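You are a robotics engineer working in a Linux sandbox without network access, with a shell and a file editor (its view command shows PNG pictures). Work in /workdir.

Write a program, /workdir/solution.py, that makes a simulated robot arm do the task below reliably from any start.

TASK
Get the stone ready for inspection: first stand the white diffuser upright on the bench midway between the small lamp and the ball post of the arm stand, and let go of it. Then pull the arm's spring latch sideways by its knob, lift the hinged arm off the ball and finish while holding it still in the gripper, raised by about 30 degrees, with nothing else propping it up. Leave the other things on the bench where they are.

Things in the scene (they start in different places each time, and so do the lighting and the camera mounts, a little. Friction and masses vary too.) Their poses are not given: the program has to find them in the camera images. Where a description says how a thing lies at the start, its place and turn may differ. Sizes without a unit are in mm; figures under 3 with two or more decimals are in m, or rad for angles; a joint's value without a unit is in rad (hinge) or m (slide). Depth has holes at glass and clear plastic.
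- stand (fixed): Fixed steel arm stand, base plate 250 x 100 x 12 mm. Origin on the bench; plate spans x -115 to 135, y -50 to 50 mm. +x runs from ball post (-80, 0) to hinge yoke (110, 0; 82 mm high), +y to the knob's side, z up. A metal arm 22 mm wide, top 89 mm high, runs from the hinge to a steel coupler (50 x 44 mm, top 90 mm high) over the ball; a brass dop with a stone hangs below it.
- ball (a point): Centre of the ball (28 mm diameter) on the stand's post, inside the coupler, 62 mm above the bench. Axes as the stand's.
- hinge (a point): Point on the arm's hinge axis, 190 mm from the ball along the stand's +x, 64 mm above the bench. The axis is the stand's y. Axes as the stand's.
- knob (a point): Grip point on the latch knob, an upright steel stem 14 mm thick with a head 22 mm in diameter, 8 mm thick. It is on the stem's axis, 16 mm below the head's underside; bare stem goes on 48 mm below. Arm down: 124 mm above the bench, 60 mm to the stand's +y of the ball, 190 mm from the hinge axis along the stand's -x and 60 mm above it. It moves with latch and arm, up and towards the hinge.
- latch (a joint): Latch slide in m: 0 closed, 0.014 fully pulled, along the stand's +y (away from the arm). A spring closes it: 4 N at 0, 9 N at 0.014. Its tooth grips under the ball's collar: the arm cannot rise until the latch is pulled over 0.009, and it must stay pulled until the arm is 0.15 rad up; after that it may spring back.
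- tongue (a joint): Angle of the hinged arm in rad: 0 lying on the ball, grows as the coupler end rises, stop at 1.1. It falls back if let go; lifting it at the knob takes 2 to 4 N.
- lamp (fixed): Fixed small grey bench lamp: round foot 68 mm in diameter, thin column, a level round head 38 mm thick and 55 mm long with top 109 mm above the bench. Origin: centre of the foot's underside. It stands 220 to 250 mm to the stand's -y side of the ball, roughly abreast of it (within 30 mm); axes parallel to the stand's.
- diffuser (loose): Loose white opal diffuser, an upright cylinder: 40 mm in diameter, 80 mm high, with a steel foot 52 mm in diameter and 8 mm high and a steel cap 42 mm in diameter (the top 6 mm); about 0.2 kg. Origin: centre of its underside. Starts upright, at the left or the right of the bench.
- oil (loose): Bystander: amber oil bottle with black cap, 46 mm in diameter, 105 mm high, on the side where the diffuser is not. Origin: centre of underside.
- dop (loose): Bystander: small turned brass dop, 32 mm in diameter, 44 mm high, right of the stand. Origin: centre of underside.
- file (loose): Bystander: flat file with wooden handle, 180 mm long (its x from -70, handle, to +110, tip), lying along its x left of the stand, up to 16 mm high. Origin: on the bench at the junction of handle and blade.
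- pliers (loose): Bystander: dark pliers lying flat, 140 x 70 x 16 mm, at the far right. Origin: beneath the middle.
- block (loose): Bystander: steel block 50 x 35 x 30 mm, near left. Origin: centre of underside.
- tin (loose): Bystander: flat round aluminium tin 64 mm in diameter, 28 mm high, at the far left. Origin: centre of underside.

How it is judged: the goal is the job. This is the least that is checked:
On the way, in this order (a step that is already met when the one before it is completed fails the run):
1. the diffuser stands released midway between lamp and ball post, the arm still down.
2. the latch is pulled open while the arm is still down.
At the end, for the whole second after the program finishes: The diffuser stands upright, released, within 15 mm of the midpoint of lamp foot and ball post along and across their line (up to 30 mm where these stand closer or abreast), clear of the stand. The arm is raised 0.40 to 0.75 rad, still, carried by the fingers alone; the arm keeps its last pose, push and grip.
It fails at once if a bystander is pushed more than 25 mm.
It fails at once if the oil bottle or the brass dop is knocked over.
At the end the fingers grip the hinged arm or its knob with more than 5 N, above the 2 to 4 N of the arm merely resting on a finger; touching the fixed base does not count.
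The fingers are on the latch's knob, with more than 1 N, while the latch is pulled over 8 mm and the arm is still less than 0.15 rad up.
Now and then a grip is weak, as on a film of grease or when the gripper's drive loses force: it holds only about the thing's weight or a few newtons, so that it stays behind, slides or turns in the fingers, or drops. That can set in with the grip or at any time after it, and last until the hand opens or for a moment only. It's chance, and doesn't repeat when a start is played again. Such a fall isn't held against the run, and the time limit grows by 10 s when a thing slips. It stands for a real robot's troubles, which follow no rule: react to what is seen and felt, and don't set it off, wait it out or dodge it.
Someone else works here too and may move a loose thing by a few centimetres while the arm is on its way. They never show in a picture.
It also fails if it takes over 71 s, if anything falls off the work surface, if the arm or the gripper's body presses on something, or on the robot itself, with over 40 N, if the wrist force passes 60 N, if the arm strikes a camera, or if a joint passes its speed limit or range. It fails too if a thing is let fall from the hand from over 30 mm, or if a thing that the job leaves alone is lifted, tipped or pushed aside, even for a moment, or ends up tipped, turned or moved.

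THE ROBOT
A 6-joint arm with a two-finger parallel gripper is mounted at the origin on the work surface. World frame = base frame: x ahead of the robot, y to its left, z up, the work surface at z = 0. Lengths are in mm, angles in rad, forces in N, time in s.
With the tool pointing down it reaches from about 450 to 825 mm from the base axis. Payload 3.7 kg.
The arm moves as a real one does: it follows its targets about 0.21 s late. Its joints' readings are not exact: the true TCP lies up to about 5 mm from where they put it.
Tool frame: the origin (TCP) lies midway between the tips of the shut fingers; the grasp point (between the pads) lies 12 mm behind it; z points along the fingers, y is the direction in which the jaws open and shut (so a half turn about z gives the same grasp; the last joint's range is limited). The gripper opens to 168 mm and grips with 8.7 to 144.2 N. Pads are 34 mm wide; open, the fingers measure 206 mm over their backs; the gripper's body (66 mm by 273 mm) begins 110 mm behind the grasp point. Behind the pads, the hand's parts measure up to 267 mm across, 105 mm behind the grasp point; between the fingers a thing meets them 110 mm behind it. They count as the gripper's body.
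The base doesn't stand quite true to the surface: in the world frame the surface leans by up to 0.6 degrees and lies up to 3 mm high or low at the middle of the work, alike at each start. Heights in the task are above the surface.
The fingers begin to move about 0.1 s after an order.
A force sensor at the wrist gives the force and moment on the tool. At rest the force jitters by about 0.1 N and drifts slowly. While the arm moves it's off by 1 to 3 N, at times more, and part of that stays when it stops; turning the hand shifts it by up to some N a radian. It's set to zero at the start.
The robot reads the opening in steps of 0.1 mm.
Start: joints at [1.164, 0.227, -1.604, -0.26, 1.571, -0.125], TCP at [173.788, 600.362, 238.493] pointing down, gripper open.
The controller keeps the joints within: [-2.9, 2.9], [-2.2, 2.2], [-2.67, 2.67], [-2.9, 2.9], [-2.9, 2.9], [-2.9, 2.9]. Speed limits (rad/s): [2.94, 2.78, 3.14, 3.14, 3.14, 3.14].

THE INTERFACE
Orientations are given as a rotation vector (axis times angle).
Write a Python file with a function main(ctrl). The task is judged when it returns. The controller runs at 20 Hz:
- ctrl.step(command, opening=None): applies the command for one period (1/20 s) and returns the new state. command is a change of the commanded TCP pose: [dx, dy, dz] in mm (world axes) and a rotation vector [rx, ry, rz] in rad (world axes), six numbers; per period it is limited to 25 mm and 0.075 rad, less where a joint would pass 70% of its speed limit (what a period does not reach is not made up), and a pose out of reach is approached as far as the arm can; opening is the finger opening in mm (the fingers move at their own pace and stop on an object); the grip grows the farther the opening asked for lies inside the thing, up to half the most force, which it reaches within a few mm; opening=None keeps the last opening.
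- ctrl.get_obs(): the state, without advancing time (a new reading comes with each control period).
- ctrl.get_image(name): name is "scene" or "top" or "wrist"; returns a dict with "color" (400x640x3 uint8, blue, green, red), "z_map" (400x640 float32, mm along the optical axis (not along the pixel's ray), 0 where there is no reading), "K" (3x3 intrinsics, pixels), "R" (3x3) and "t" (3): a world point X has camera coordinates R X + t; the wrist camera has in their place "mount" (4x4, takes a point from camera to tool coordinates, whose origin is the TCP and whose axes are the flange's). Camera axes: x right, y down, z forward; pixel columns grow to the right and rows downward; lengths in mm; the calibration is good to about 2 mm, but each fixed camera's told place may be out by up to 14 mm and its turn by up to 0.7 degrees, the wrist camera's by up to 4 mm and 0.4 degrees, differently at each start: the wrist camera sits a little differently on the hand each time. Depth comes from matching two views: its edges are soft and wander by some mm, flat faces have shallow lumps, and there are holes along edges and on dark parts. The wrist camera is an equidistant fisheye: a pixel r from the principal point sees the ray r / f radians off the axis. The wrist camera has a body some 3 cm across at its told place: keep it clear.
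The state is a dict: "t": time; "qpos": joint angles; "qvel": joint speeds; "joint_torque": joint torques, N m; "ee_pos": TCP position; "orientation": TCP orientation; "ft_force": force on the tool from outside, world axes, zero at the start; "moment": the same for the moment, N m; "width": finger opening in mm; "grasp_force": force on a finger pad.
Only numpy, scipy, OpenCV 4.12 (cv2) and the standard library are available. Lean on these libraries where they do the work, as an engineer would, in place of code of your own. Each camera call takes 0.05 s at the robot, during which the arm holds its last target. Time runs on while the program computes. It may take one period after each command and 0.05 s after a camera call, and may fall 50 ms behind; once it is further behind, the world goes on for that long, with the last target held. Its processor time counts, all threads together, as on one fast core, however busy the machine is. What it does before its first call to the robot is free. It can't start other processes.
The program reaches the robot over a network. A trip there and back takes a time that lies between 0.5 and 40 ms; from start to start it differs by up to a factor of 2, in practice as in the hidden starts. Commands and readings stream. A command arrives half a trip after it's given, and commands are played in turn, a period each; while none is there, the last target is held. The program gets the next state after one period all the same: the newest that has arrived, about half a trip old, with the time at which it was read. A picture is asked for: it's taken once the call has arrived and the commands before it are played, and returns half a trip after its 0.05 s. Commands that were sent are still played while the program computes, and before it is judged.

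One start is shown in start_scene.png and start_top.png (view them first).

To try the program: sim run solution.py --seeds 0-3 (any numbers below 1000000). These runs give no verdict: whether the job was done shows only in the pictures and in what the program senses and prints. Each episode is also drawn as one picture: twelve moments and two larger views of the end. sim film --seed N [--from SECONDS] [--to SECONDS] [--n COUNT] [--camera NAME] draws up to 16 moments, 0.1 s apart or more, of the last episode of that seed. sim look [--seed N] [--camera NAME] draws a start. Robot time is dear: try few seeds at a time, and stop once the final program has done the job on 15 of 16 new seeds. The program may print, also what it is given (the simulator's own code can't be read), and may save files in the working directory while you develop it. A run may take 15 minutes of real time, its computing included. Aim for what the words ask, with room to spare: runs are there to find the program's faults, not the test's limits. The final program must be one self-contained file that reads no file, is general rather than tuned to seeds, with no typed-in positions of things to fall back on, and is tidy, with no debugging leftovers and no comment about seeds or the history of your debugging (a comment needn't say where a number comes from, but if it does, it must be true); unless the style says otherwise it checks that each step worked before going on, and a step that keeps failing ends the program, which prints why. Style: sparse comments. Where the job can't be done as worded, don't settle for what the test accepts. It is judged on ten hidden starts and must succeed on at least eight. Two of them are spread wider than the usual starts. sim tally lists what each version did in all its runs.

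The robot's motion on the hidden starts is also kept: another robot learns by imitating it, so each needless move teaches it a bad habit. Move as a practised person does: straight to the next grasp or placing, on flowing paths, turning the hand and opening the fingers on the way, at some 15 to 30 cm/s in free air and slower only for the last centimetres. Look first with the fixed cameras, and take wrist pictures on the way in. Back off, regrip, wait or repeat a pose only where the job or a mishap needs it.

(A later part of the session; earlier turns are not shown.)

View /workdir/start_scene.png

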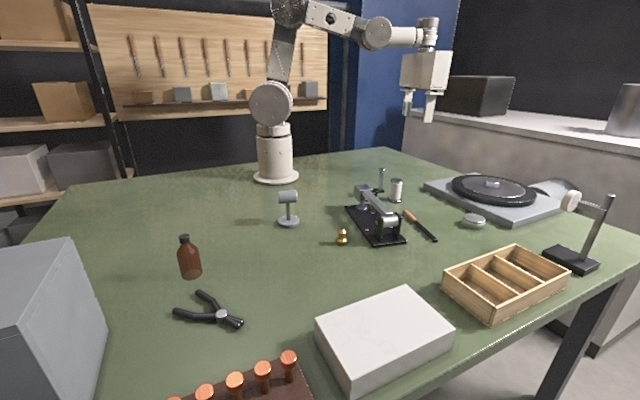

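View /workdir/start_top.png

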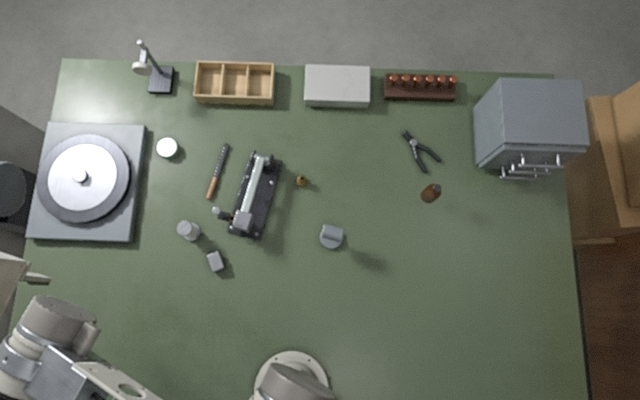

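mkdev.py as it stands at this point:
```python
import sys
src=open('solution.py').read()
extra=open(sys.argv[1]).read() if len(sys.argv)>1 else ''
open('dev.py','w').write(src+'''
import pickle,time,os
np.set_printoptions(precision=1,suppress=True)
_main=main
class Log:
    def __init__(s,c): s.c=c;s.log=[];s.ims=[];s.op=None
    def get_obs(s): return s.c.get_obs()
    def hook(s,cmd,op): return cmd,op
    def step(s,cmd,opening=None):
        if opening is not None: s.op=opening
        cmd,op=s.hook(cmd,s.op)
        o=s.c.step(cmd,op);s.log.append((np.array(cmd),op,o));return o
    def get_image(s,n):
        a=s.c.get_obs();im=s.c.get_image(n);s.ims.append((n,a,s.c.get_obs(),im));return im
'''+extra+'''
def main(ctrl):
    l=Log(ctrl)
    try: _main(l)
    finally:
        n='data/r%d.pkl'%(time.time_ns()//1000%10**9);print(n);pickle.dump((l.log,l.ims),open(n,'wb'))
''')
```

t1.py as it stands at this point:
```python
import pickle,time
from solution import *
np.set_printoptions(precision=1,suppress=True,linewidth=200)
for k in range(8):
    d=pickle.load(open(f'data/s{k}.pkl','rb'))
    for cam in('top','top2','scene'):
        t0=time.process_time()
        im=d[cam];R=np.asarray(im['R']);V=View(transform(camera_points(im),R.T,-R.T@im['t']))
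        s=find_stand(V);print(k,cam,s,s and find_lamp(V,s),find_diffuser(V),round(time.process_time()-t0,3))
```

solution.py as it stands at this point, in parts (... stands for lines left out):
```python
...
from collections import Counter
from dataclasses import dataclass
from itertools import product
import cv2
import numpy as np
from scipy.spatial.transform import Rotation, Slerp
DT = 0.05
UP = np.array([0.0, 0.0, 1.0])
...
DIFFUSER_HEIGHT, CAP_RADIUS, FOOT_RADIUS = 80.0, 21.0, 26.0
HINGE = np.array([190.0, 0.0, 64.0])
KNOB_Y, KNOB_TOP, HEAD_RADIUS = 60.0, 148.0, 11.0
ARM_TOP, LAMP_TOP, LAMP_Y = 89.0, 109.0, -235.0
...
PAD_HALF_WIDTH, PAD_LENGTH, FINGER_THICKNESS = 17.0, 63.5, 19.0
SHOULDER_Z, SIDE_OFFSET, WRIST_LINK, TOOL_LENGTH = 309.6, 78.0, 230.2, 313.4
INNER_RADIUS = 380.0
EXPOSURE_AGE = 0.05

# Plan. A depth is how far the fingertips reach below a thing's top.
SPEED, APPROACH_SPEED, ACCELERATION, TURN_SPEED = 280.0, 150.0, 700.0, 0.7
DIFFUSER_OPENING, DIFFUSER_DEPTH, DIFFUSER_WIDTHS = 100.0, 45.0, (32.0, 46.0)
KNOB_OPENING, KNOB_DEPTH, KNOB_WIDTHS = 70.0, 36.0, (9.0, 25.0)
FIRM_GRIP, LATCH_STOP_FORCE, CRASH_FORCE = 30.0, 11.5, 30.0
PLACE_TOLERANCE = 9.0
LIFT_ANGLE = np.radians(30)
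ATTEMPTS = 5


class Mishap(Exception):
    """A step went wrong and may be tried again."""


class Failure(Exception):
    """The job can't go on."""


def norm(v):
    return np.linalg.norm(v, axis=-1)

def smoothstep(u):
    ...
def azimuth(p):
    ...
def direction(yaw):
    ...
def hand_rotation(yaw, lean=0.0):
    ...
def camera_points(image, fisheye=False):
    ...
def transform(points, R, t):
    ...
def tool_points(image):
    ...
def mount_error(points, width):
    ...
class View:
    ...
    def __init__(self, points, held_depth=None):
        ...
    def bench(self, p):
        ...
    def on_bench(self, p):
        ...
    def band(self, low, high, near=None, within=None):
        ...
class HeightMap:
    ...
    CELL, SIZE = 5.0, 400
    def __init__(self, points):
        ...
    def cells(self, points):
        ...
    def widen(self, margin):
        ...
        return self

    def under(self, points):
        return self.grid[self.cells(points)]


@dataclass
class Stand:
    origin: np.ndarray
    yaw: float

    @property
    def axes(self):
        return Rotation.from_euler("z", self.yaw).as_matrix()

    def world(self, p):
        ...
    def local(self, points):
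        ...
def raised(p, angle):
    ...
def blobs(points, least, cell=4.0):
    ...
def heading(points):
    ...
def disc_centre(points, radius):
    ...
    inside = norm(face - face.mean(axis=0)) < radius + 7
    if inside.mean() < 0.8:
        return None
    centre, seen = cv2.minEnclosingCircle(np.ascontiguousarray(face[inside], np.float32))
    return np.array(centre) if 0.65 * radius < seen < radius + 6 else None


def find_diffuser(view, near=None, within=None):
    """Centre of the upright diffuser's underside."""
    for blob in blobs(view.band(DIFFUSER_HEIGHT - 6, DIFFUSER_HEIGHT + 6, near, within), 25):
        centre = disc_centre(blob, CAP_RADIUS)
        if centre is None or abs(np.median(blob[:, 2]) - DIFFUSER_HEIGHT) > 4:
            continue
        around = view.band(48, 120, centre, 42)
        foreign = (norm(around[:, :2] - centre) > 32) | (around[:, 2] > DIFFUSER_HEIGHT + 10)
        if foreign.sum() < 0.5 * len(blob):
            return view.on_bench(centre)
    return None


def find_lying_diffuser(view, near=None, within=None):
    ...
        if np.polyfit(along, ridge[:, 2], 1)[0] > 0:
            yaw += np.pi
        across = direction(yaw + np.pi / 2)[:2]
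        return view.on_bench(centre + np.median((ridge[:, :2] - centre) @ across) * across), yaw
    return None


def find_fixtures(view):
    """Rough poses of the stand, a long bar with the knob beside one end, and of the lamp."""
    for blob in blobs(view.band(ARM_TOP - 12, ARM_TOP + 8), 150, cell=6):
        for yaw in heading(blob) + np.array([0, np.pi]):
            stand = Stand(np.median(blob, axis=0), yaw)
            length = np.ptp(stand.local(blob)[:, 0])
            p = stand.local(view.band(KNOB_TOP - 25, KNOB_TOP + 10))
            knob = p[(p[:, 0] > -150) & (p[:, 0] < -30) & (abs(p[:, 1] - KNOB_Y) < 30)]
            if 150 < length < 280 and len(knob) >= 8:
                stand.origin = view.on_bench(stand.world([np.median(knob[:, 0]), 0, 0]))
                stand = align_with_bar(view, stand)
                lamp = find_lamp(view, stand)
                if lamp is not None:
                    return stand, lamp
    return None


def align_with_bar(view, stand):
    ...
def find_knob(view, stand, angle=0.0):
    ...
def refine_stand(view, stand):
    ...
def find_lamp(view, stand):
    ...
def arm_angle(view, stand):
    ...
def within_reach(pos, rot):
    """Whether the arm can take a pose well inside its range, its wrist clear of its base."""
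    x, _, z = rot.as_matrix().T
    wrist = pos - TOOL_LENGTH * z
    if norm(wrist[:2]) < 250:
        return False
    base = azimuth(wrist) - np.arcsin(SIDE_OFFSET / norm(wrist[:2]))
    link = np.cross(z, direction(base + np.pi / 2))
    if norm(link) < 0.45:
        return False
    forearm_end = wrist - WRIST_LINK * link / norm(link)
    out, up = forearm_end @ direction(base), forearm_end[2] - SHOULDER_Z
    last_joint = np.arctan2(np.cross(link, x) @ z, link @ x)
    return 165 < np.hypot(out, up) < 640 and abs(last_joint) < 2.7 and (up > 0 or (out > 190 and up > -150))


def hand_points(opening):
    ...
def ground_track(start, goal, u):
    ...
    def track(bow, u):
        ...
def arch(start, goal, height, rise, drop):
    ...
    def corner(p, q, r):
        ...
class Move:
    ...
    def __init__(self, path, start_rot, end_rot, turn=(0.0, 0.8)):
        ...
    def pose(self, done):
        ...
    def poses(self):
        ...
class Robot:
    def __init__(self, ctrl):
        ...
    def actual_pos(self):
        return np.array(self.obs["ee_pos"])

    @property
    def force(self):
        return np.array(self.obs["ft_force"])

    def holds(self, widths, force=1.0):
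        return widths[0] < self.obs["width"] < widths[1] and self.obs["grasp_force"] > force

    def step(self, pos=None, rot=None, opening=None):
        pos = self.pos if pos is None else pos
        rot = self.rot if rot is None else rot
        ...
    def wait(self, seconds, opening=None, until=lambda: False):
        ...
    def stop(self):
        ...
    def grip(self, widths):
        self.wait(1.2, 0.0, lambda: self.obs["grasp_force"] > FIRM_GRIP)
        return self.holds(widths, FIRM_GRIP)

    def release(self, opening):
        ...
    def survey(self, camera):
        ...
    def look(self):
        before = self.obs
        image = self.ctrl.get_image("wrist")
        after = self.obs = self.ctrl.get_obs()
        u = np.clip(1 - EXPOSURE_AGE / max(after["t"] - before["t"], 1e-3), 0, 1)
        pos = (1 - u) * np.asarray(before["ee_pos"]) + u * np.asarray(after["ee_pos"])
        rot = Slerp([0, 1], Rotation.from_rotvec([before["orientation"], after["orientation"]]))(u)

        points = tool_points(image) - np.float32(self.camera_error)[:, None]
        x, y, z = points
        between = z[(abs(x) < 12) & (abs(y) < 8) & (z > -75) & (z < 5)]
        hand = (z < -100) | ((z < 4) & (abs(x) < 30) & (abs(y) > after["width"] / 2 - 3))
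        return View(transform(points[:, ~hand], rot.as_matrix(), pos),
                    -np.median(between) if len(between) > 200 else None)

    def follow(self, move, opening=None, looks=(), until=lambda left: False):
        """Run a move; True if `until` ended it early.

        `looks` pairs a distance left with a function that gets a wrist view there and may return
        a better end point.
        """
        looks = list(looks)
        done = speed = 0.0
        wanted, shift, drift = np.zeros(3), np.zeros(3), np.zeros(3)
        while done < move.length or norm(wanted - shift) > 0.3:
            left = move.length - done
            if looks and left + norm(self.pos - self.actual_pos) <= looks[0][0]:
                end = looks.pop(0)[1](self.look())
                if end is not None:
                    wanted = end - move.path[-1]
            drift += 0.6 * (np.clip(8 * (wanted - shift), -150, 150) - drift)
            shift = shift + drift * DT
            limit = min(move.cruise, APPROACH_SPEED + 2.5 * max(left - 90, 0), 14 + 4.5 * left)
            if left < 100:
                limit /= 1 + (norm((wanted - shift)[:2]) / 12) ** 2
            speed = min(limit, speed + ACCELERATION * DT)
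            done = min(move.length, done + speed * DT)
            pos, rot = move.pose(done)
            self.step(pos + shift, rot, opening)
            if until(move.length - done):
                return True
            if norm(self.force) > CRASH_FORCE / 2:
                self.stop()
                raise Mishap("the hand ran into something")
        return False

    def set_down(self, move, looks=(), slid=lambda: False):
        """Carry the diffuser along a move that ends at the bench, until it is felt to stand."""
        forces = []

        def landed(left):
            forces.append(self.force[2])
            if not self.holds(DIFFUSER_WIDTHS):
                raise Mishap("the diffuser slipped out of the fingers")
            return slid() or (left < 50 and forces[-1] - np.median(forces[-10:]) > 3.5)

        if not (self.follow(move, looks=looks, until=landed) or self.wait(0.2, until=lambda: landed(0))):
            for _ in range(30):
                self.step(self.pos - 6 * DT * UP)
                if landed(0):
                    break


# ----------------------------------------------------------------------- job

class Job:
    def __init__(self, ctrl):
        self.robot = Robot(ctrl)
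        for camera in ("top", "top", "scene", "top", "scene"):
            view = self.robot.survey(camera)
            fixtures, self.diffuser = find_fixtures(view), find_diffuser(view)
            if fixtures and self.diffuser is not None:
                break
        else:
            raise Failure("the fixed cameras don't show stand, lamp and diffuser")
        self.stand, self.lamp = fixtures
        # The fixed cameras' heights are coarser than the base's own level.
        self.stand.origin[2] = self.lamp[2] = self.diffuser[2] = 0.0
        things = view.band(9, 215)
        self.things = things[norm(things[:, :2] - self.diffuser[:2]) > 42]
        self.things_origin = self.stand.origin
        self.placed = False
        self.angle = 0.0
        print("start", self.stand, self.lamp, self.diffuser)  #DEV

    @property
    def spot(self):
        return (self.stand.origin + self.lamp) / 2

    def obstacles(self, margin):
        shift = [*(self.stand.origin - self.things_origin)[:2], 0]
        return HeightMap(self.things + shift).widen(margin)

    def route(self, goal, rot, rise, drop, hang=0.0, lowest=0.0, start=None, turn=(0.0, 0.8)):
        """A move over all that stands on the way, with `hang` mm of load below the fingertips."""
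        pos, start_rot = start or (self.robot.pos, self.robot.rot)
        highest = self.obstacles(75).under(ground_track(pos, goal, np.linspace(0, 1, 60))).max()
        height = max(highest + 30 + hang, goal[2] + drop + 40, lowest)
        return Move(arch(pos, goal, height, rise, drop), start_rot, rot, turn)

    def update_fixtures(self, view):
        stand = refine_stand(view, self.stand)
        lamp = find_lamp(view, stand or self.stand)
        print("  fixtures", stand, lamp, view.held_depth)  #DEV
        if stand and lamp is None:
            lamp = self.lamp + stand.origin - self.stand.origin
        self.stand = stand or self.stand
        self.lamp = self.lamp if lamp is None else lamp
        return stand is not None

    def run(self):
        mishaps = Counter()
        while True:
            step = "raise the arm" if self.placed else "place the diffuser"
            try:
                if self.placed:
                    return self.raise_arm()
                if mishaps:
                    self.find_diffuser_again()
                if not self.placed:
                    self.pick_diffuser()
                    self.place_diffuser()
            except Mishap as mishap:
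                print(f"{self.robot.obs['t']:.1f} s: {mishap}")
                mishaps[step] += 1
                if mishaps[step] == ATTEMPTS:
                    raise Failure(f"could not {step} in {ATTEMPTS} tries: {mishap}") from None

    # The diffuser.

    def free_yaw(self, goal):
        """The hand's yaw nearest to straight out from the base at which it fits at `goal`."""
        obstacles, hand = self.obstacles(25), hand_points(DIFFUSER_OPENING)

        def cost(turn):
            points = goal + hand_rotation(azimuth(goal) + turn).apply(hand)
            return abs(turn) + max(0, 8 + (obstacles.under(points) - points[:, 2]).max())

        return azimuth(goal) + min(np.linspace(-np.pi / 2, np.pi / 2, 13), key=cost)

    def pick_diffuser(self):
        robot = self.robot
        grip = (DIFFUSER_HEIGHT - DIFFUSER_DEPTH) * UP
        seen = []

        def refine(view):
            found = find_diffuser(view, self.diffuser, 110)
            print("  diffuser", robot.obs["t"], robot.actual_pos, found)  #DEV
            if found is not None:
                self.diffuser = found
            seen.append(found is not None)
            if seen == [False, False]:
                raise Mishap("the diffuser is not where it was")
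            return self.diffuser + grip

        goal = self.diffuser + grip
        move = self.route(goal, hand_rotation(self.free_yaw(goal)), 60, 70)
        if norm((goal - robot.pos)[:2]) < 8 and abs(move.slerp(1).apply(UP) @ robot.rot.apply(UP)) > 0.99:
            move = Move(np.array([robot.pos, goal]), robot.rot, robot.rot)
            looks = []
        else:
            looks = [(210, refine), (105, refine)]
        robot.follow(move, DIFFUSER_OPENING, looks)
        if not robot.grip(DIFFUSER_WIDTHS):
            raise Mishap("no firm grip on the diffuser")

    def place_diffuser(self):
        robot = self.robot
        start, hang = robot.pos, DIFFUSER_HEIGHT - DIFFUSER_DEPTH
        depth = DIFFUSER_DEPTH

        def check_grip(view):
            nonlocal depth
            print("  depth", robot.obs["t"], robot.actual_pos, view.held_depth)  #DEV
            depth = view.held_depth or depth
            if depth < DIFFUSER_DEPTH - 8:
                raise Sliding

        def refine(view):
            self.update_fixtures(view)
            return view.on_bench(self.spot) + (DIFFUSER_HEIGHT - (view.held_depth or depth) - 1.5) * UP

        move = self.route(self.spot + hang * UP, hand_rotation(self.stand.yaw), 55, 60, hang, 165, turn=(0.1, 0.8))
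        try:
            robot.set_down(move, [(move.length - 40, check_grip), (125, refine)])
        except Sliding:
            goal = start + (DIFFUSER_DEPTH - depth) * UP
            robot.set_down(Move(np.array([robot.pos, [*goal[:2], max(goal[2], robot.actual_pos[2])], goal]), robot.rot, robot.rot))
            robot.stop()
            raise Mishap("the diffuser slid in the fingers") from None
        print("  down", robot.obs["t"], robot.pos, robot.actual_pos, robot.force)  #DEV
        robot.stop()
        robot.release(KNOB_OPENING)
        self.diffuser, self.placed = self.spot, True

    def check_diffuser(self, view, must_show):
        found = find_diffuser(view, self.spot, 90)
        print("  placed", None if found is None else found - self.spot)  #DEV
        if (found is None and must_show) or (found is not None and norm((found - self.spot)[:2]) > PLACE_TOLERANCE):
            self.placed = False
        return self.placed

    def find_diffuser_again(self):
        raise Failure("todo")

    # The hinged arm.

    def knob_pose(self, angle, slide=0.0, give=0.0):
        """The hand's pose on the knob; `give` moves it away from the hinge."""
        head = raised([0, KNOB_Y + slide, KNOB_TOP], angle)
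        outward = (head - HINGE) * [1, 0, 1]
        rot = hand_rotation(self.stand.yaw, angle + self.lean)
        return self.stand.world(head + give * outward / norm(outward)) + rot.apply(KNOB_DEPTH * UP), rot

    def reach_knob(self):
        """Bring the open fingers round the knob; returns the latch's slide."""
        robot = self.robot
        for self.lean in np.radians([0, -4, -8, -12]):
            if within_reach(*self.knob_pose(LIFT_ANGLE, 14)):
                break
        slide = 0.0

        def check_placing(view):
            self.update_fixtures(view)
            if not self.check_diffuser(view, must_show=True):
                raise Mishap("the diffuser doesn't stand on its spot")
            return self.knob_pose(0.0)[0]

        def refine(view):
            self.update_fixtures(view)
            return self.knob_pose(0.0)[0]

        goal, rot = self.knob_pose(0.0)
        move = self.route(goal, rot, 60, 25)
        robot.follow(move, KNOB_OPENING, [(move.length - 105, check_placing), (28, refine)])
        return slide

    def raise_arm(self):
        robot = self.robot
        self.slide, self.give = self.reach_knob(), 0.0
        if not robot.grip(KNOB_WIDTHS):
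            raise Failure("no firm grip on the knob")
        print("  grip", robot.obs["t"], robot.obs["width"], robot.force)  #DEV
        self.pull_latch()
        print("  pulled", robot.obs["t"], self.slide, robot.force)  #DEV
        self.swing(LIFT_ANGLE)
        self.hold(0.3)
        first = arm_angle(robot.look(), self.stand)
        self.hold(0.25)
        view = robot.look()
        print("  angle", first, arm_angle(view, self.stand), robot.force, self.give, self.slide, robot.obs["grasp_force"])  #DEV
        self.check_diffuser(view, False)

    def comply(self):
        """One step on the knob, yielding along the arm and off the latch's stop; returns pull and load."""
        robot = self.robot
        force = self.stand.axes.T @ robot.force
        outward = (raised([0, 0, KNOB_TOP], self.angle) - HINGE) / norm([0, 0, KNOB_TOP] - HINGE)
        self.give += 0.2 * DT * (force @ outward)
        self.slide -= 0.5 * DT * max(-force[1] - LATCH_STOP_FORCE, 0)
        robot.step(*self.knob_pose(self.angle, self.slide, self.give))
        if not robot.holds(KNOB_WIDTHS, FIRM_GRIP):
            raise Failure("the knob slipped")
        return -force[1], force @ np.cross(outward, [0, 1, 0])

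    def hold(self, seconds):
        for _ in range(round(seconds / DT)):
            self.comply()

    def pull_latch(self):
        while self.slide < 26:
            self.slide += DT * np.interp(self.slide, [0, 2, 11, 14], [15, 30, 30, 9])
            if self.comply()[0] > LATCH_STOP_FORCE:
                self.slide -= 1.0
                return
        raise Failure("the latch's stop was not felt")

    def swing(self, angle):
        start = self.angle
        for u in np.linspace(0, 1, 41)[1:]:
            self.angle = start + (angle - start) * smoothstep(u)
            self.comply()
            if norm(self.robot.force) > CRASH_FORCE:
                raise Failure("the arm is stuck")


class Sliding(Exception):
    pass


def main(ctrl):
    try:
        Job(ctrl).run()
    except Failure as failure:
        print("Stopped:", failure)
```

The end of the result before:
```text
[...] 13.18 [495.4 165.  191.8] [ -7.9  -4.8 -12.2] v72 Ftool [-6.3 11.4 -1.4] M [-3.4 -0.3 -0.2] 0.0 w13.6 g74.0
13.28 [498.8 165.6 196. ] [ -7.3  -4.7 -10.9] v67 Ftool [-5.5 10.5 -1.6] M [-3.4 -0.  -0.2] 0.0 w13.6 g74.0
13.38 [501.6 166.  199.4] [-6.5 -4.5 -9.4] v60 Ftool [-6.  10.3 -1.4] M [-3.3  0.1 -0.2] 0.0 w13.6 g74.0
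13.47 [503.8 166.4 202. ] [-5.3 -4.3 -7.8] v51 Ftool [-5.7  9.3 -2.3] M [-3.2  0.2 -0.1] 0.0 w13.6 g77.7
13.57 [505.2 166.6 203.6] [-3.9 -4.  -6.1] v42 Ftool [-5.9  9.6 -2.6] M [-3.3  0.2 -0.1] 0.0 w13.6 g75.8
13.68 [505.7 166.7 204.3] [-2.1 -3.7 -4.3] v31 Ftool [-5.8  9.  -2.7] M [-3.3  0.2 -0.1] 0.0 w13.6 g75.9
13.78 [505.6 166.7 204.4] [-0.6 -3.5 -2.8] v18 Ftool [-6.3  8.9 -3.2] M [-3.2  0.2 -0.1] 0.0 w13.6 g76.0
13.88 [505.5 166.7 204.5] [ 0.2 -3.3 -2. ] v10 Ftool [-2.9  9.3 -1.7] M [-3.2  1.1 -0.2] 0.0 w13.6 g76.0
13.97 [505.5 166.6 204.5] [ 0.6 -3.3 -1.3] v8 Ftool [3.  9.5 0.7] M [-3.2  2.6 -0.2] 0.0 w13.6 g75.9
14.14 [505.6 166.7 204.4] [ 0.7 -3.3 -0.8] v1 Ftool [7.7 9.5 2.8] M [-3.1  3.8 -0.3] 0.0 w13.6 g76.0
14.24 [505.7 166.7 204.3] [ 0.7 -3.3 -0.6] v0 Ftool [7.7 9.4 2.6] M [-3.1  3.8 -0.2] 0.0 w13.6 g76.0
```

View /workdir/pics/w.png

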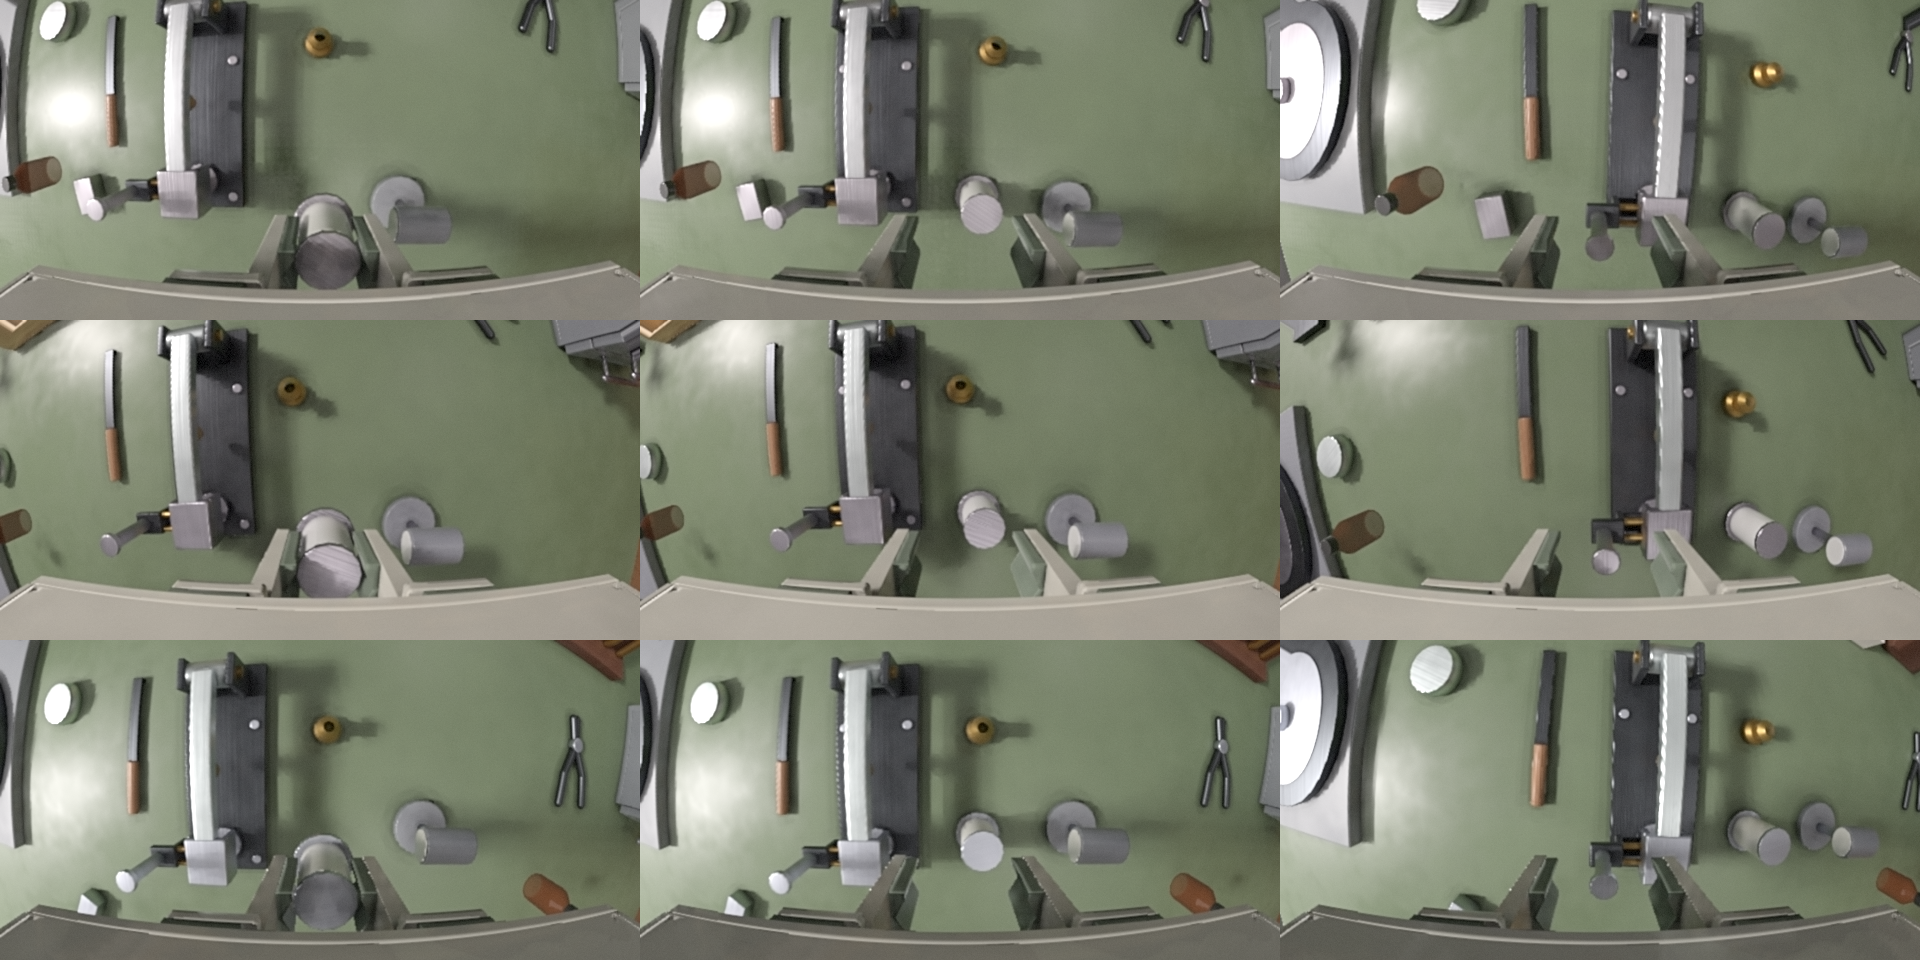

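```bash
cd /workdir; python3 - <<'E'
s=open('solution.py').read()
def rep(a,b):
    global s
    assert s.count(a)==1,(a,s.count(a))
    s=s.replace(a,b)
def between(a,b,new):
    global s
    i=s.index(a);j=s.index(b,i) if b else len(s)
    s=s[:i]+new+s[j:]
rep('''        hand = (z < -100) | ((z < 4) & (abs(x) < 30) & (abs(y) > after["width"] / 2 - 3))
''','''        out = abs(y) - after["width"] / 2
        hand = (z < -100) | ((z < 4) & (abs(x) < 30) & (out > -3) & (out < FINGER_THICKNESS + 12))
''')
between('def find_diffuser(','def find_fixtures','''def find_diffuser(view, stand, near=None, within=None):
    """Centre of the upright diffuser's underside."""
    for blob in blobs(view.band(DIFFUSER_HEIGHT - 6, DIFFUSER_HEIGHT + 6, near, within), 25):
        centre = disc_centre(blob, CAP_RADIUS)
        if centre is None or abs(np.median(blob[:, 2]) - DIFFUSER_HEIGHT) > 4:
            continue
        x, y, _ = stand.local(view.on_bench(centre))
        on_stand = -45 < x < 225 and -55 < y < 70
        around = view.band(48, 120, centre, 42)
        foreign = (norm(around[:, :2] - centre) > 32) | (around[:, 2] > DIFFUSER_HEIGHT + 10)
        if not on_stand and foreign.sum() < 0.5 * len(blob):
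            return view.on_bench(centre)
    return None


def find_lying_diffuser(view):
    """The point of the bench under the toppled diffuser's middle, and its heading from foot to cap."""
    tops = HeightMap(view.points)
    level = cv2.morphologyEx(np.uint8((tops.grid > 32) & (tops.grid < 66)), cv2.MORPH_OPEN, np.ones((5, 5)))
    points = view.band(32, 66)
    for blob in blobs(points[level[tops.cells(points)] > 0], 80):
        centre, size, _ = cv2.minAreaRect(np.ascontiguousarray(blob[:, :2], np.float32))
        if not (64 < max(size) < 98 and 22 < min(size) < 58):
            continue
        yaw = heading(blob)
        for _ in range(3):
            # The body's back is a parabola across its axis, and falls towards the thinner cap.
            along, across, height = Frame(np.array([*centre, 0]), yaw).local(blob).T
            back = (abs(along) < 28) & (abs(across) < 14)
            a, c = along[back], across[back]
            _, fall, tilt, twist, bend = np.linalg.lstsq(
                np.column_stack([a ** 0, a, c, a * c, c * c]), height[back], rcond=None)[0]
            if bend > -0.012:
                break
            centre = centre - tilt / (2 * bend) * direction(yaw + np.pi / 2)[:2]
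            yaw -= twist / (2 * bend)
        else:
            return view.on_bench(centre), yaw + np.pi * (fall > 0)
    return None


''')
s=s.replace('class Stand:\n','class Frame:\n    """An origin on the bench and a heading."""\n').replace('Stand(','Frame(')
rep('abs(last_joint) < 2.7','abs(last_joint) < 2.3')
rep('FIRM_GRIP, LATCH_STOP_FORCE, CRASH_FORCE = 30.0, 11.5, 30.0\nPLACE_TOLERANCE = 9.0\nLIFT_ANGLE = np.radians(30)\n',
    'FIRM_GRIP, BUMP_FORCE, LATCH_STOP_FORCE, JAM_FORCE = 30.0, 15.0, 11.5, 14.0\nPLACE_TOLERANCE = 10.0\nLIFT_ANGLE, ANGLE_TOLERANCE = np.radians(30), np.radians(3)\n')
rep('CRASH_FORCE / 2','BUMP_FORCE')
rep('''class Failure(Exception):''','''class WeakGrip(Mishap):
    """The thing is still between the fingers, but not held firmly."""


class Failure(Exception):''')
rep('''        looks = list(looks)
''','''        looks = list(looks)
''')
between('    def set_down(','# ----------------------------------------------------------------------- job','''    def set_down(self, move, looks=(), watch=lambda left: None):
        """Carry the diffuser along a move that ends at the bench, and let go once it is felt to stand."""
        forces = []

        def landed(left):
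            if not self.holds(DIFFUSER_WIDTHS, force=-np.inf):
                raise Mishap("the diffuser slipped out of the fingers")
            watch(left)
            forces.append(self.force[2])
            return left < 50 and forces[-1] - np.median(forces[-10:]) > 3.5

        if not self.follow(move, looks=looks, until=landed):
            # A weak grip slides and hides the touch, so the search ends well below the bench.
            for _ in range(30):
                self.step(self.pos - 6 * DT * UP)
                if landed(0):
                    break
        print("  down", self.obs["t"], self.pos, self.actual_pos, self.force)  #DEV
        self.stop()
        self.release(KNOB_OPENING)


class KnobHold:
    """The hand on the knob, posed by the arm's angle and the latch's slide."""

    def __init__(self, robot, stand, angle=0.0, slide=0.0):
        self.robot, self.stand = robot, stand
        self.rest_angle = self.angle = angle
        self.rest_slide = self.slide = slide
        self.give = 0.0
        for self.lean in np.radians([0, -4, -8, -12]):
            if within_reach(*self.pose(LIFT_ANGLE)):
                break

    def outward(self, angle):
        radius = raised([0, 0, KNOB_TOP], angle) - HINGE
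        return radius / norm(radius)

    def pose(self, angle):
        head = raised([0, KNOB_Y + self.slide, KNOB_TOP], angle) + self.give * self.outward(angle)
        rot = hand_rotation(self.stand.yaw, angle + self.lean)
        return self.stand.world(head) + rot.apply(KNOB_DEPTH * UP), rot

    def step(self):
        """One period, yielding along the arm and off the latch's stop; returns the pull and the lift."""
        force = self.stand.axes.T @ self.robot.force
        outward = self.outward(self.angle)
        pull, lift = -force[1], force @ np.cross(outward, [0, 1, 0])
        self.give += 0.2 * DT * (force @ outward)
        self.slide -= 0.5 * DT * max(pull - LATCH_STOP_FORCE, 0)
        self.robot.step(*self.pose(self.angle))
        if not self.robot.holds(KNOB_WIDTHS, force=-np.inf):
            raise Mishap("the knob slipped out of the fingers")
        return pull, lift

    def firm_step(self):
        forces = self.step()
        if not self.robot.holds(KNOB_WIDTHS):
            raise WeakGrip("the grip on the knob went weak")
        return forces

    def sweep(self, angle, seconds):
        """Steps of a smooth turn of the arm to `angle`."""
        start = self.angle
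        for u in np.linspace(0, 1, max(round(seconds / DT), 1) + 1)[1:]:
            self.angle = start + (angle - start) * smoothstep(u)
            yield

    def pull_latch(self):
        while self.slide < 28:
            self.slide += DT * np.interp(self.slide, [0, 2, 12, 16], [15, 30, 30, 10])
            if self.firm_step()[0] > LATCH_STOP_FORCE and self.slide > 10:
                self.slide -= 1.0
                return
        raise WeakGrip("the latch's stop was not felt")

    def lift(self):
        for _ in self.sweep(LIFT_ANGLE, 2.0):
            if self.firm_step()[1] > JAM_FORCE:
                raise WeakGrip("the arm doesn't come up")

    def hold(self, seconds):
        for _ in range(round(seconds / DT)):
            self.firm_step()

    def put_back(self):
        for _ in self.sweep(self.rest_angle, 2.2 * np.sqrt(abs(self.angle - self.rest_angle))):
            if self.step()[1] < -JAM_FORCE:
                self.robot.stop()
                return
        for self.slide in np.linspace(self.slide, self.rest_slide, 10):
            self.step()


''')
rep('''    def holds(self, widths, force=1.0):''','''    def holds(self, widths, force=FIRM_GRIP):''')
rep('return self.holds(widths, FIRM_GRIP)','return self.holds(widths)')
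between('class Job:',None,'''class Job:
    def __init__(self, ctrl):
        self.robot = Robot(ctrl)
        for camera in ("top", "top", "scene", "top", "scene"):
            view = self.robot.survey(camera)
            self.stand, self.lamp = find_fixtures(view) or (None, None)
            self.diffuser = self.stand and find_diffuser(view, self.stand)
            if self.diffuser is not None:
                break
        else:
            raise Failure("the fixed cameras don't show stand, lamp and diffuser")
        # The bench is closer to the base's level than the fixed cameras can tell.
        self.stand.origin[2] = self.lamp[2] = self.diffuser[2] = 0.0
        things = view.band(9, 215)
        self.things = things[norm(things[:, :2] - self.diffuser[:2]) > 42]
        self.things_origin = self.stand.origin
        self.placed = self.checked = False
        print("start", self.stand, self.lamp, self.diffuser)  #DEV

    def run(self):
        mishaps = Counter()
        while True:
            try:
                if not self.placed:
                    self.move_diffuser(again=bool(mishaps))
                return self.raise_arm()
            except Mishap as mishap:
                print(f"{self.robot.obs['t']:.1f} s: {mishap}")
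                step = "raise the arm" if self.placed else "place the diffuser"
                mishaps[step] += 1
                if mishaps[step] == ATTEMPTS:
                    raise Failure(f"could not {step} in {ATTEMPTS} tries: {mishap}") from None

    @property
    def spot(self):
        return (self.stand.origin + self.lamp) / 2

    def update_fixtures(self, view):
        stand = refine_stand(view, self.stand)
        print("  fixtures", stand, find_lamp(view, self.stand), view.held_depth)  #DEV
        if stand is None:
            return False
        lamp = find_lamp(view, stand)
        self.lamp = self.lamp + stand.origin - self.stand.origin if lamp is None else lamp
        self.stand = stand
        return True

    def obstacles(self, margin):
        shift = [*(self.stand.origin - self.things_origin)[:2], 0]
        return HeightMap(self.things + shift).widen(margin)

    def route(self, goal, rot, drop=60.0, hang=0.0, turn=(0.0, 0.8), start=None):
        """A move over all that stands on the way, with `hang` mm of load below the fingertips."""
        pos, start_rot = start or (self.robot.pos, self.robot.rot)
        upright = min(rot.apply(-UP)[2], start_rot.apply(-UP)[2]) > 0.95
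        if upright and not hang and norm((goal - pos)[:2]) < 20:
            return Move(np.array([pos, goal]), start_rot, rot, turn)
        highest = self.obstacles(75).under(ground_track(pos, goal, np.linspace(0, 1, 60))).max()
        height = max(highest + 30, DIFFUSER_HEIGHT + 50) + hang
        return Move(arch(pos, goal, max(height, goal[2]), 60.0, drop), start_rot, rot, turn)

    # The diffuser.

    def move_diffuser(self, again):
        if again and self.robot.holds(DIFFUSER_WIDTHS):
            return self.place_diffuser(from_bench=False)
        if again:
            self.recover_diffuser()
        if not self.placed:
            self.pick_diffuser()
            self.place_diffuser(from_bench=True)

    def free_yaw(self, goal):
        """The hand's yaw nearest to straight out from the base at which it fits at `goal`."""
        obstacles, hand = self.obstacles(25), hand_points(DIFFUSER_OPENING)

        def cost(turn):
            points = goal + hand_rotation(azimuth(goal) + turn).apply(hand)
            return abs(turn) + max(0, 8 + (obstacles.under(points) - points[:, 2]).max())

        return azimuth(goal) + min(np.linspace(-np.pi / 2, np.pi / 2, 13), key=cost)

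    def pick_diffuser(self):
        robot = self.robot
        grip = (DIFFUSER_HEIGHT - DIFFUSER_DEPTH) * UP

        def refine(view, must_show=False):
            found = find_diffuser(view, self.stand, self.diffuser, 110)
            print("  diffuser", robot.obs["t"], robot.actual_pos, found)  #DEV
            if found is not None:
                self.diffuser = found
            elif must_show:
                raise Mishap("the diffuser is not where it was")
            return self.diffuser + grip

        goal = self.diffuser + grip
        move = self.route(goal, hand_rotation(self.free_yaw(goal)), drop=70)
        looks = [(210, refine), (105, lambda view: refine(view, must_show=True))]
        robot.follow(move, DIFFUSER_OPENING, [look for look in looks if look[0] < move.length])
        if not robot.grip(DIFFUSER_WIDTHS):
            robot.release(DIFFUSER_OPENING)
            raise Mishap("no firm grip on the diffuser")

    def place_diffuser(self, from_bench):
        robot = self.robot
        start = robot.pos
        depth = DIFFUSER_DEPTH if from_bench else robot.look().held_depth or DIFFUSER_DEPTH

        def see_grip(view):
            nonlocal depth
            print("  depth", robot.obs["t"], robot.actual_pos, view.held_depth)  #DEV
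            depth = view.held_depth or 0.0
            if depth < DIFFUSER_DEPTH - 8:
                raise WeakGrip("the diffuser slid in the fingers")

        def feel_grip(left):
            if from_bench and left > move.length - 150 and not robot.holds(DIFFUSER_WIDTHS):
                raise WeakGrip("the grip on the diffuser went weak")

        def refine(view):
            self.update_fixtures(view)
            return view.on_bench(self.spot) + (DIFFUSER_HEIGHT - (view.held_depth or depth) - 1) * UP

        hang = DIFFUSER_HEIGHT - depth
        move = self.route(self.spot + hang * UP, hand_rotation(self.stand.yaw), hang=hang, turn=(0.1, 0.8))
        looks = [(move.length - 40, see_grip)] if from_bench else []
        try:
            robot.set_down(move, looks + [(125, refine)], feel_grip)
        except WeakGrip as weak:
            print("  weak", weak, robot.obs["t"])  #DEV
            robot.stop()
            depth = robot.look().held_depth or 0.0
            goal = start + (DIFFUSER_DEPTH - depth - 1) * UP
            above = [*goal[:2], max(goal[2], robot.pos[2])]
            robot.set_down(Move(np.array([robot.pos, above, goal]), robot.rot, robot.rot))
            raise
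        self.placed, self.checked = True, False

    def check_diffuser(self, view, must_show):
        found = find_diffuser(view, self.stand, self.spot, 90)
        print("  placed", None if found is None else found - self.spot)  #DEV
        self.placed = not must_show if found is None else norm((found - self.spot)[:2]) < PLACE_TOLERANCE
        return self.placed

    def look_down_on(self, point):
        radius = np.clip(norm(point[:2]) - 50, INNER_RADIUS, 700)
        goal = radius * direction(azimuth(point)) + 230 * UP
        self.robot.follow(self.route(goal, hand_rotation(azimuth(point)), drop=0, turn=(0.25, 1.0)),
                          DIFFUSER_OPENING)
        self.robot.wait(0.2)

    def recover_diffuser(self):
        """Find the diffuser after a mishap, and stand it up if it has toppled."""
        robot = self.robot
        robot.wait(1.0, DIFFUSER_OPENING, lambda: robot.obs["width"] > DIFFUSER_OPENING - 25)
        lay = None
        for _ in range(30):
            view = robot.look()
            standing = find_diffuser(view, self.stand)
            if standing is not None:
                self.diffuser = standing
                return
            lying = find_lying_diffuser(view)
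            print("  search", robot.obs["t"], robot.pos, lying)  #DEV
            if lying is None:
                self.look_down_on(self.sight_diffuser())
            elif norm((lying[0] - robot.pos)[:2]) > 130:
                self.look_down_on(lying[0])
            elif lay is None or norm(lying[0] - lay[0]) > 2:
                robot.wait(0.3)
            else:
                self.right_diffuser(*lying)
                if self.placed:
                    return
                lying = None
            lay = lying
        raise Failure("the diffuser can't be found at rest")

    def sight_diffuser(self):
        """Roughly where the fixed cameras see the diffuser, or else the place under the hand."""
        for camera in ("top", "scene"):
            view = self.robot.survey(camera)
            standing, lying = find_diffuser(view, self.stand), find_lying_diffuser(view)
            if standing is not None or lying:
                return lying[0] if standing is None else standing
        return self.robot.pos

    def plan_righting(self, middle, yaw):
        """A leaning grasp on the lying diffuser, and where the hand, a quarter turn on, stands it."""
        obstacles, crowded, hand = self.obstacles(10), self.obstacles(45), hand_points(DIFFUSER_OPENING - 20)

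        def fits(pos, rot):
            points = pos + rot.apply(hand)
            return within_reach(pos, rot) and (points[:, 2] - middle[2] > obstacles.under(points) + 1).all()

        def passable(move):
            return all(fits(*pose) for pose in move.poses())

        nearby = middle + np.array(list(product(range(-180, 181, 60), range(-180, 181, 60), [0])))
        nearby = nearby[(crowded.under(nearby) == 0) & (norm(nearby) > 430) & (norm(nearby) < 700)]
        places = [self.spot, *sorted(nearby, key=lambda p: norm(p - middle) + norm(p - self.spot))]
        cone = np.arctan((FOOT_RADIUS - CAP_RADIUS) / DIFFUSER_HEIGHT)
        upright = Rotation.from_rotvec((np.pi / 2 + cone) * np.cross(direction(yaw), UP))
        axis_height = (FOOT_RADIUS + CAP_RADIUS) / 2
        grasps = []
        for lean, flip in product(np.radians([40, 30, 20, 10]), (0, np.pi)):
            rot = hand_rotation(yaw, lean) * Rotation.from_euler("z", flip)
            depth = (axis_height - 4 - PAD_HALF_WIDTH * np.sin(lean)) / np.cos(lean)
            pos = middle + axis_height * UP + rot.apply(depth * UP)
            if fits(pos, rot) and passable(approach := self.route(pos, rot, turn=(0.0, 0.65))):
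                grasps.append((approach, pos, rot, depth))
        for place, (approach, pos, rot, depth), turn in product(
                places, grasps, sorted(np.radians(range(-165, 181, 15)), key=abs)):
            end_rot = Rotation.from_euler("z", turn) * upright * rot
            end = place + (DIFFUSER_HEIGHT / 2 - 1) * UP + end_rot.apply(depth * UP)
            if fits(end, end_rot):
                carry = self.route(end, end_rot, hang=40, turn=(0.15, 0.8), start=(pos, rot))
                if passable(carry):
                    return approach, carry, place
        raise Failure("the toppled diffuser lies where the hand can't stand it up")

    def right_diffuser(self, middle, yaw):
        robot = self.robot
        approach, carry, place = self.plan_righting(middle, yaw)
        print("  righting", robot.obs["t"], approach.path[-1], approach.slerp(1).apply(UP), place, carry.slerp(1).apply(UP))  #DEV
        robot.follow(approach, DIFFUSER_OPENING - 20)
        if not robot.grip(DIFFUSER_WIDTHS):
            robot.release(DIFFUSER_OPENING - 20)
            raise Mishap("no firm grip on the lying diffuser")
        robot.set_down(carry)
        self.placed, self.checked = norm(place - self.spot) < 1, False
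        if not self.placed:
            self.look_down_on(place)

    # The hinged arm.

    def reach_knob(self):
        """Bring the open fingers round the knob, checking the diffuser's place on the way."""
        robot = self.robot
        hold = KnobHold(robot, self.stand)

        def check_placing(view):
            self.update_fixtures(view)
            if not self.check_diffuser(view, must_show=True):
                raise Mishap("the diffuser doesn't stand on its spot")
            self.checked = True
            return KnobHold(robot, self.stand).pose(0.0)[0]

        def refine(view):
            nonlocal hold
            angle = arm_angle(view, self.stand)
            print("  rest", angle)  #DEV
            if angle is not None and angle > 0.02:
                knob = find_knob(view, self.stand, angle)
                if knob is None:
                    raise Mishap("the knob is not in sight")
                hold = KnobHold(robot, self.stand, angle, self.stand.local(view.on_bench(knob))[1] - KNOB_Y)
            elif self.update_fixtures(view):
                hold = KnobHold(robot, self.stand)
            else:
                raise Mishap("the knob is not in sight")
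            return hold.pose(hold.angle)[0]

        move = self.route(*hold.pose(0.0), drop=25, turn=(0.25, 0.8))
        looks = [] if self.checked else [(move.length - 105, check_placing)]
        robot.follow(move, KNOB_OPENING, looks + [(28, refine)])
        return hold

    def raise_arm(self):
        robot = self.robot
        hold = self.reach_knob()
        try:
            if not robot.grip(KNOB_WIDTHS):
                raise Mishap("no firm grip on the knob")
            print("  grip", robot.obs["t"], robot.obs["width"], robot.force)  #DEV
            try:
                hold.pull_latch()
                print("  pulled", robot.obs["t"], hold.slide, robot.force)  #DEV
                hold.lift()
                self.check_arm(hold)
            except WeakGrip as weak:
                print("  weak", weak, robot.obs["t"])  #DEV
                hold.put_back()
                raise
        except Mishap:
            robot.wait(1.0, KNOB_OPENING, lambda: robot.obs["width"] > KNOB_OPENING - 20)
            raise

    def check_arm(self, hold):
        angles = []
        for _ in range(2):
            hold.hold(0.3)
            view = self.robot.look()
            angles.append(arm_angle(view, self.stand))
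        print("  angle", angles, self.robot.force, hold.give, hold.slide, self.robot.obs["grasp_force"], view.held_depth)  #DEV
        if None in angles or abs(angles[1] - LIFT_ANGLE) > ANGLE_TOLERANCE or angles[1] < angles[0] - 0.005:
            raise WeakGrip("the arm sags in the fingers")
        if not self.check_diffuser(view, must_show=False):
            raise WeakGrip("the diffuser has left its spot")
        hold.firm_step()
        print(f"Done: the diffuser stands on its spot and the arm is held at {np.degrees(angles[1]):.0f} degrees.")


def main(ctrl):
    try:
        Job(ctrl).run()
    except Failure as failure:
        print("Stopped:", failure)
''')
open('solution.py','w').write(s)
E
cat > t1.py <<'E'
import pickle,time,glob
from solution import *
np.set_printoptions(precision=1,suppress=True,linewidth=200)
L=[]
for k in range(8):
    d=pickle.load(open(f'data/s{k}.pkl','rb'))
    L+=[(k,c,d[c]) for c in('top','top2','scene')]
for f in sorted(glob.glob('data/r*.pkl')):
    L+=[(f,n,im) for n,a,b,im in pickle.load(open(f,'rb'))[1][:2] if n=='top']
for k,cam,im in L:
    R=np.asarray(im['R']);V=View(transform(camera_points(im),R.T,-R.T@im['t']))
    f=find_fixtures(V);print(k,cam,f and (f[0].origin,f[1],find_diffuser(V,f[0])),find_lying_diffuser(V))
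E
python3 t1.py; python3 mkdev.py
```

```text
0 top (array([487.1,  68.9,   8.2]), array([ 437.4, -153.1,    6.9]), array([457.1, 266.8,   8.8])) None
0 top2 (array([487.5,  67.5,   8.1]), array([ 438.1, -154.4,    6.8]), array([457.1, 267.9,   8.7])) None
0 scene None None
1 top (array([423.5, 104. ,   4.2]), array([ 411.6, -132. ,    5.5]), array([ 408.5, -454.6,    7.4])) None
1 top2 (array([423.7, 104.2,   4.1]), array([ 413.8, -133.3,    5.6]), array([ 411. , -455.8,    7.5])) None
1 scene (array([422.8, 104.7, -11.4]), array([ 417.5, -126.2,  -10.8]), array([ 411.9, -447.4,   -9.9])) None
2 top (array([508.2,  49.6,  -7.1]), array([ 562.5, -183.2,  -10. ]), array([598.3, 376. ,  -2.9])) None
2 top2 (array([508.5,  49.7,  -7. ]), array([ 562.8, -183.7,   -9.9]), array([595.8, 377.6,  -3. ])) None
2 scene (array([522.1,  25.8,  -8.3]), array([ 582.1, -206.9,   -9.6]), array([612.5, 350.7,  -5.4])) None
3 top (array([519.4, 152.7,   6.1]), array([470.1, -63.7,   5.2]), array([ 499.2, -351. ,    4. ])) None
3 top2 (array([519.9, 150.1,   6.1]), array([469.8, -63.3,   5.3]), array([ 498.5, -351.8,    4.2])) None
3 scene None None
4 top (array([480.8, -18.6,  -6.2]), array([ 423.1, -246.8,   -6.7]), array([ 560.3, -376.3,   -6.7])) None
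4 top2 (array([479.8, -18.7,  -6.2]), array([ 422. , -245.3,   -6.9]), array([ 561.1, -375.6,   -6.9])) None
4 scene None None
5 top (array([518.4,  78.2, -12.8]), array([ 461.6, -149.6,  -13.4]), array([452.7, 295.9, -12. ])) None
5 top2 (array([519.1,  78.6, -12.7]), array([ 461.3, -149.2,  -13.3]), array([451.4, 296.9, -12. ])) None
5 scene (array([525.6,  77.3,   8.5]), array([ 472.3, -157. ,    8.2]), array([456.3, 289.2,   9. ])) None
6 top (array([437.3, -12.7,   0.7]), array([ 450.7, -243.5,    2.4]), array([ 354.5, -313.2,    2.4])) None
6 top2 (array([440.1, -14.4,   0.7]), array([ 451.7, -243.3,    2.3]), array([ 357. , -312.1,    2.4])) None
6 scene None None
7 top (array([486.3,  23.4,  -1.6]), array([ 439.3, -189.3,   -2.3]), array([ 546.2, -280.3,   -1.2])) None
7 top2 (array([487.3,  25.3,  -1.7]), array([ 439.6, -189.2,   -2.4]), array([ 549. , -278.6,   -1.2])) None
7 scene None None
data/r569329665.pkl top (array([423.5, 104. ,   4.2]), array([ 411.6, -132. ,    5.5]), array([ 408.5, -454.6,    7.4])) None
data/r571306864.pkl top (array([487.1,  68.9,   8.2]), array([ 437.4, -153.1,    6.9]), array([457.1, 266.8,   8.8])) None
data/r893364342.pkl top (array([437.3, -12.7,   0.7]), array([ 450.7, -243.5,    2.4]), array([ 354.5, -313.2,    2.4])) None
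data/r893934208.pkl top (array([518.4,  78.2, -12.8]), array([ 461.6, -149.6,  -13.4]), array([452.7, 295.9, -12. ])) None
data/r898675044.pkl top (array([486.3,  23.4,  -1.6]), array([ 439.3, -189.3,   -2.3]), array([ 546.2, -280.3,   -1.2])) None
data/r904674944.pkl top (array([423.5, 104. ,   4.2]), array([ 411.6, -132. ,    5.5]), array([ 408.5, -454.6,    7.4])) None
data/r904705333.pkl top (array([480.8, -18.6,  -6.2]), array([ 423.1, -246.8,   -6.7]), array([ 560.3, -376.3,   -6.7])) None
data/r913091155.pkl top (array([471.6,  76.7,   4.8]), array([ 529.9, -155.7,    4.7]), array([511.8, 340.6,   5.2])) None
```

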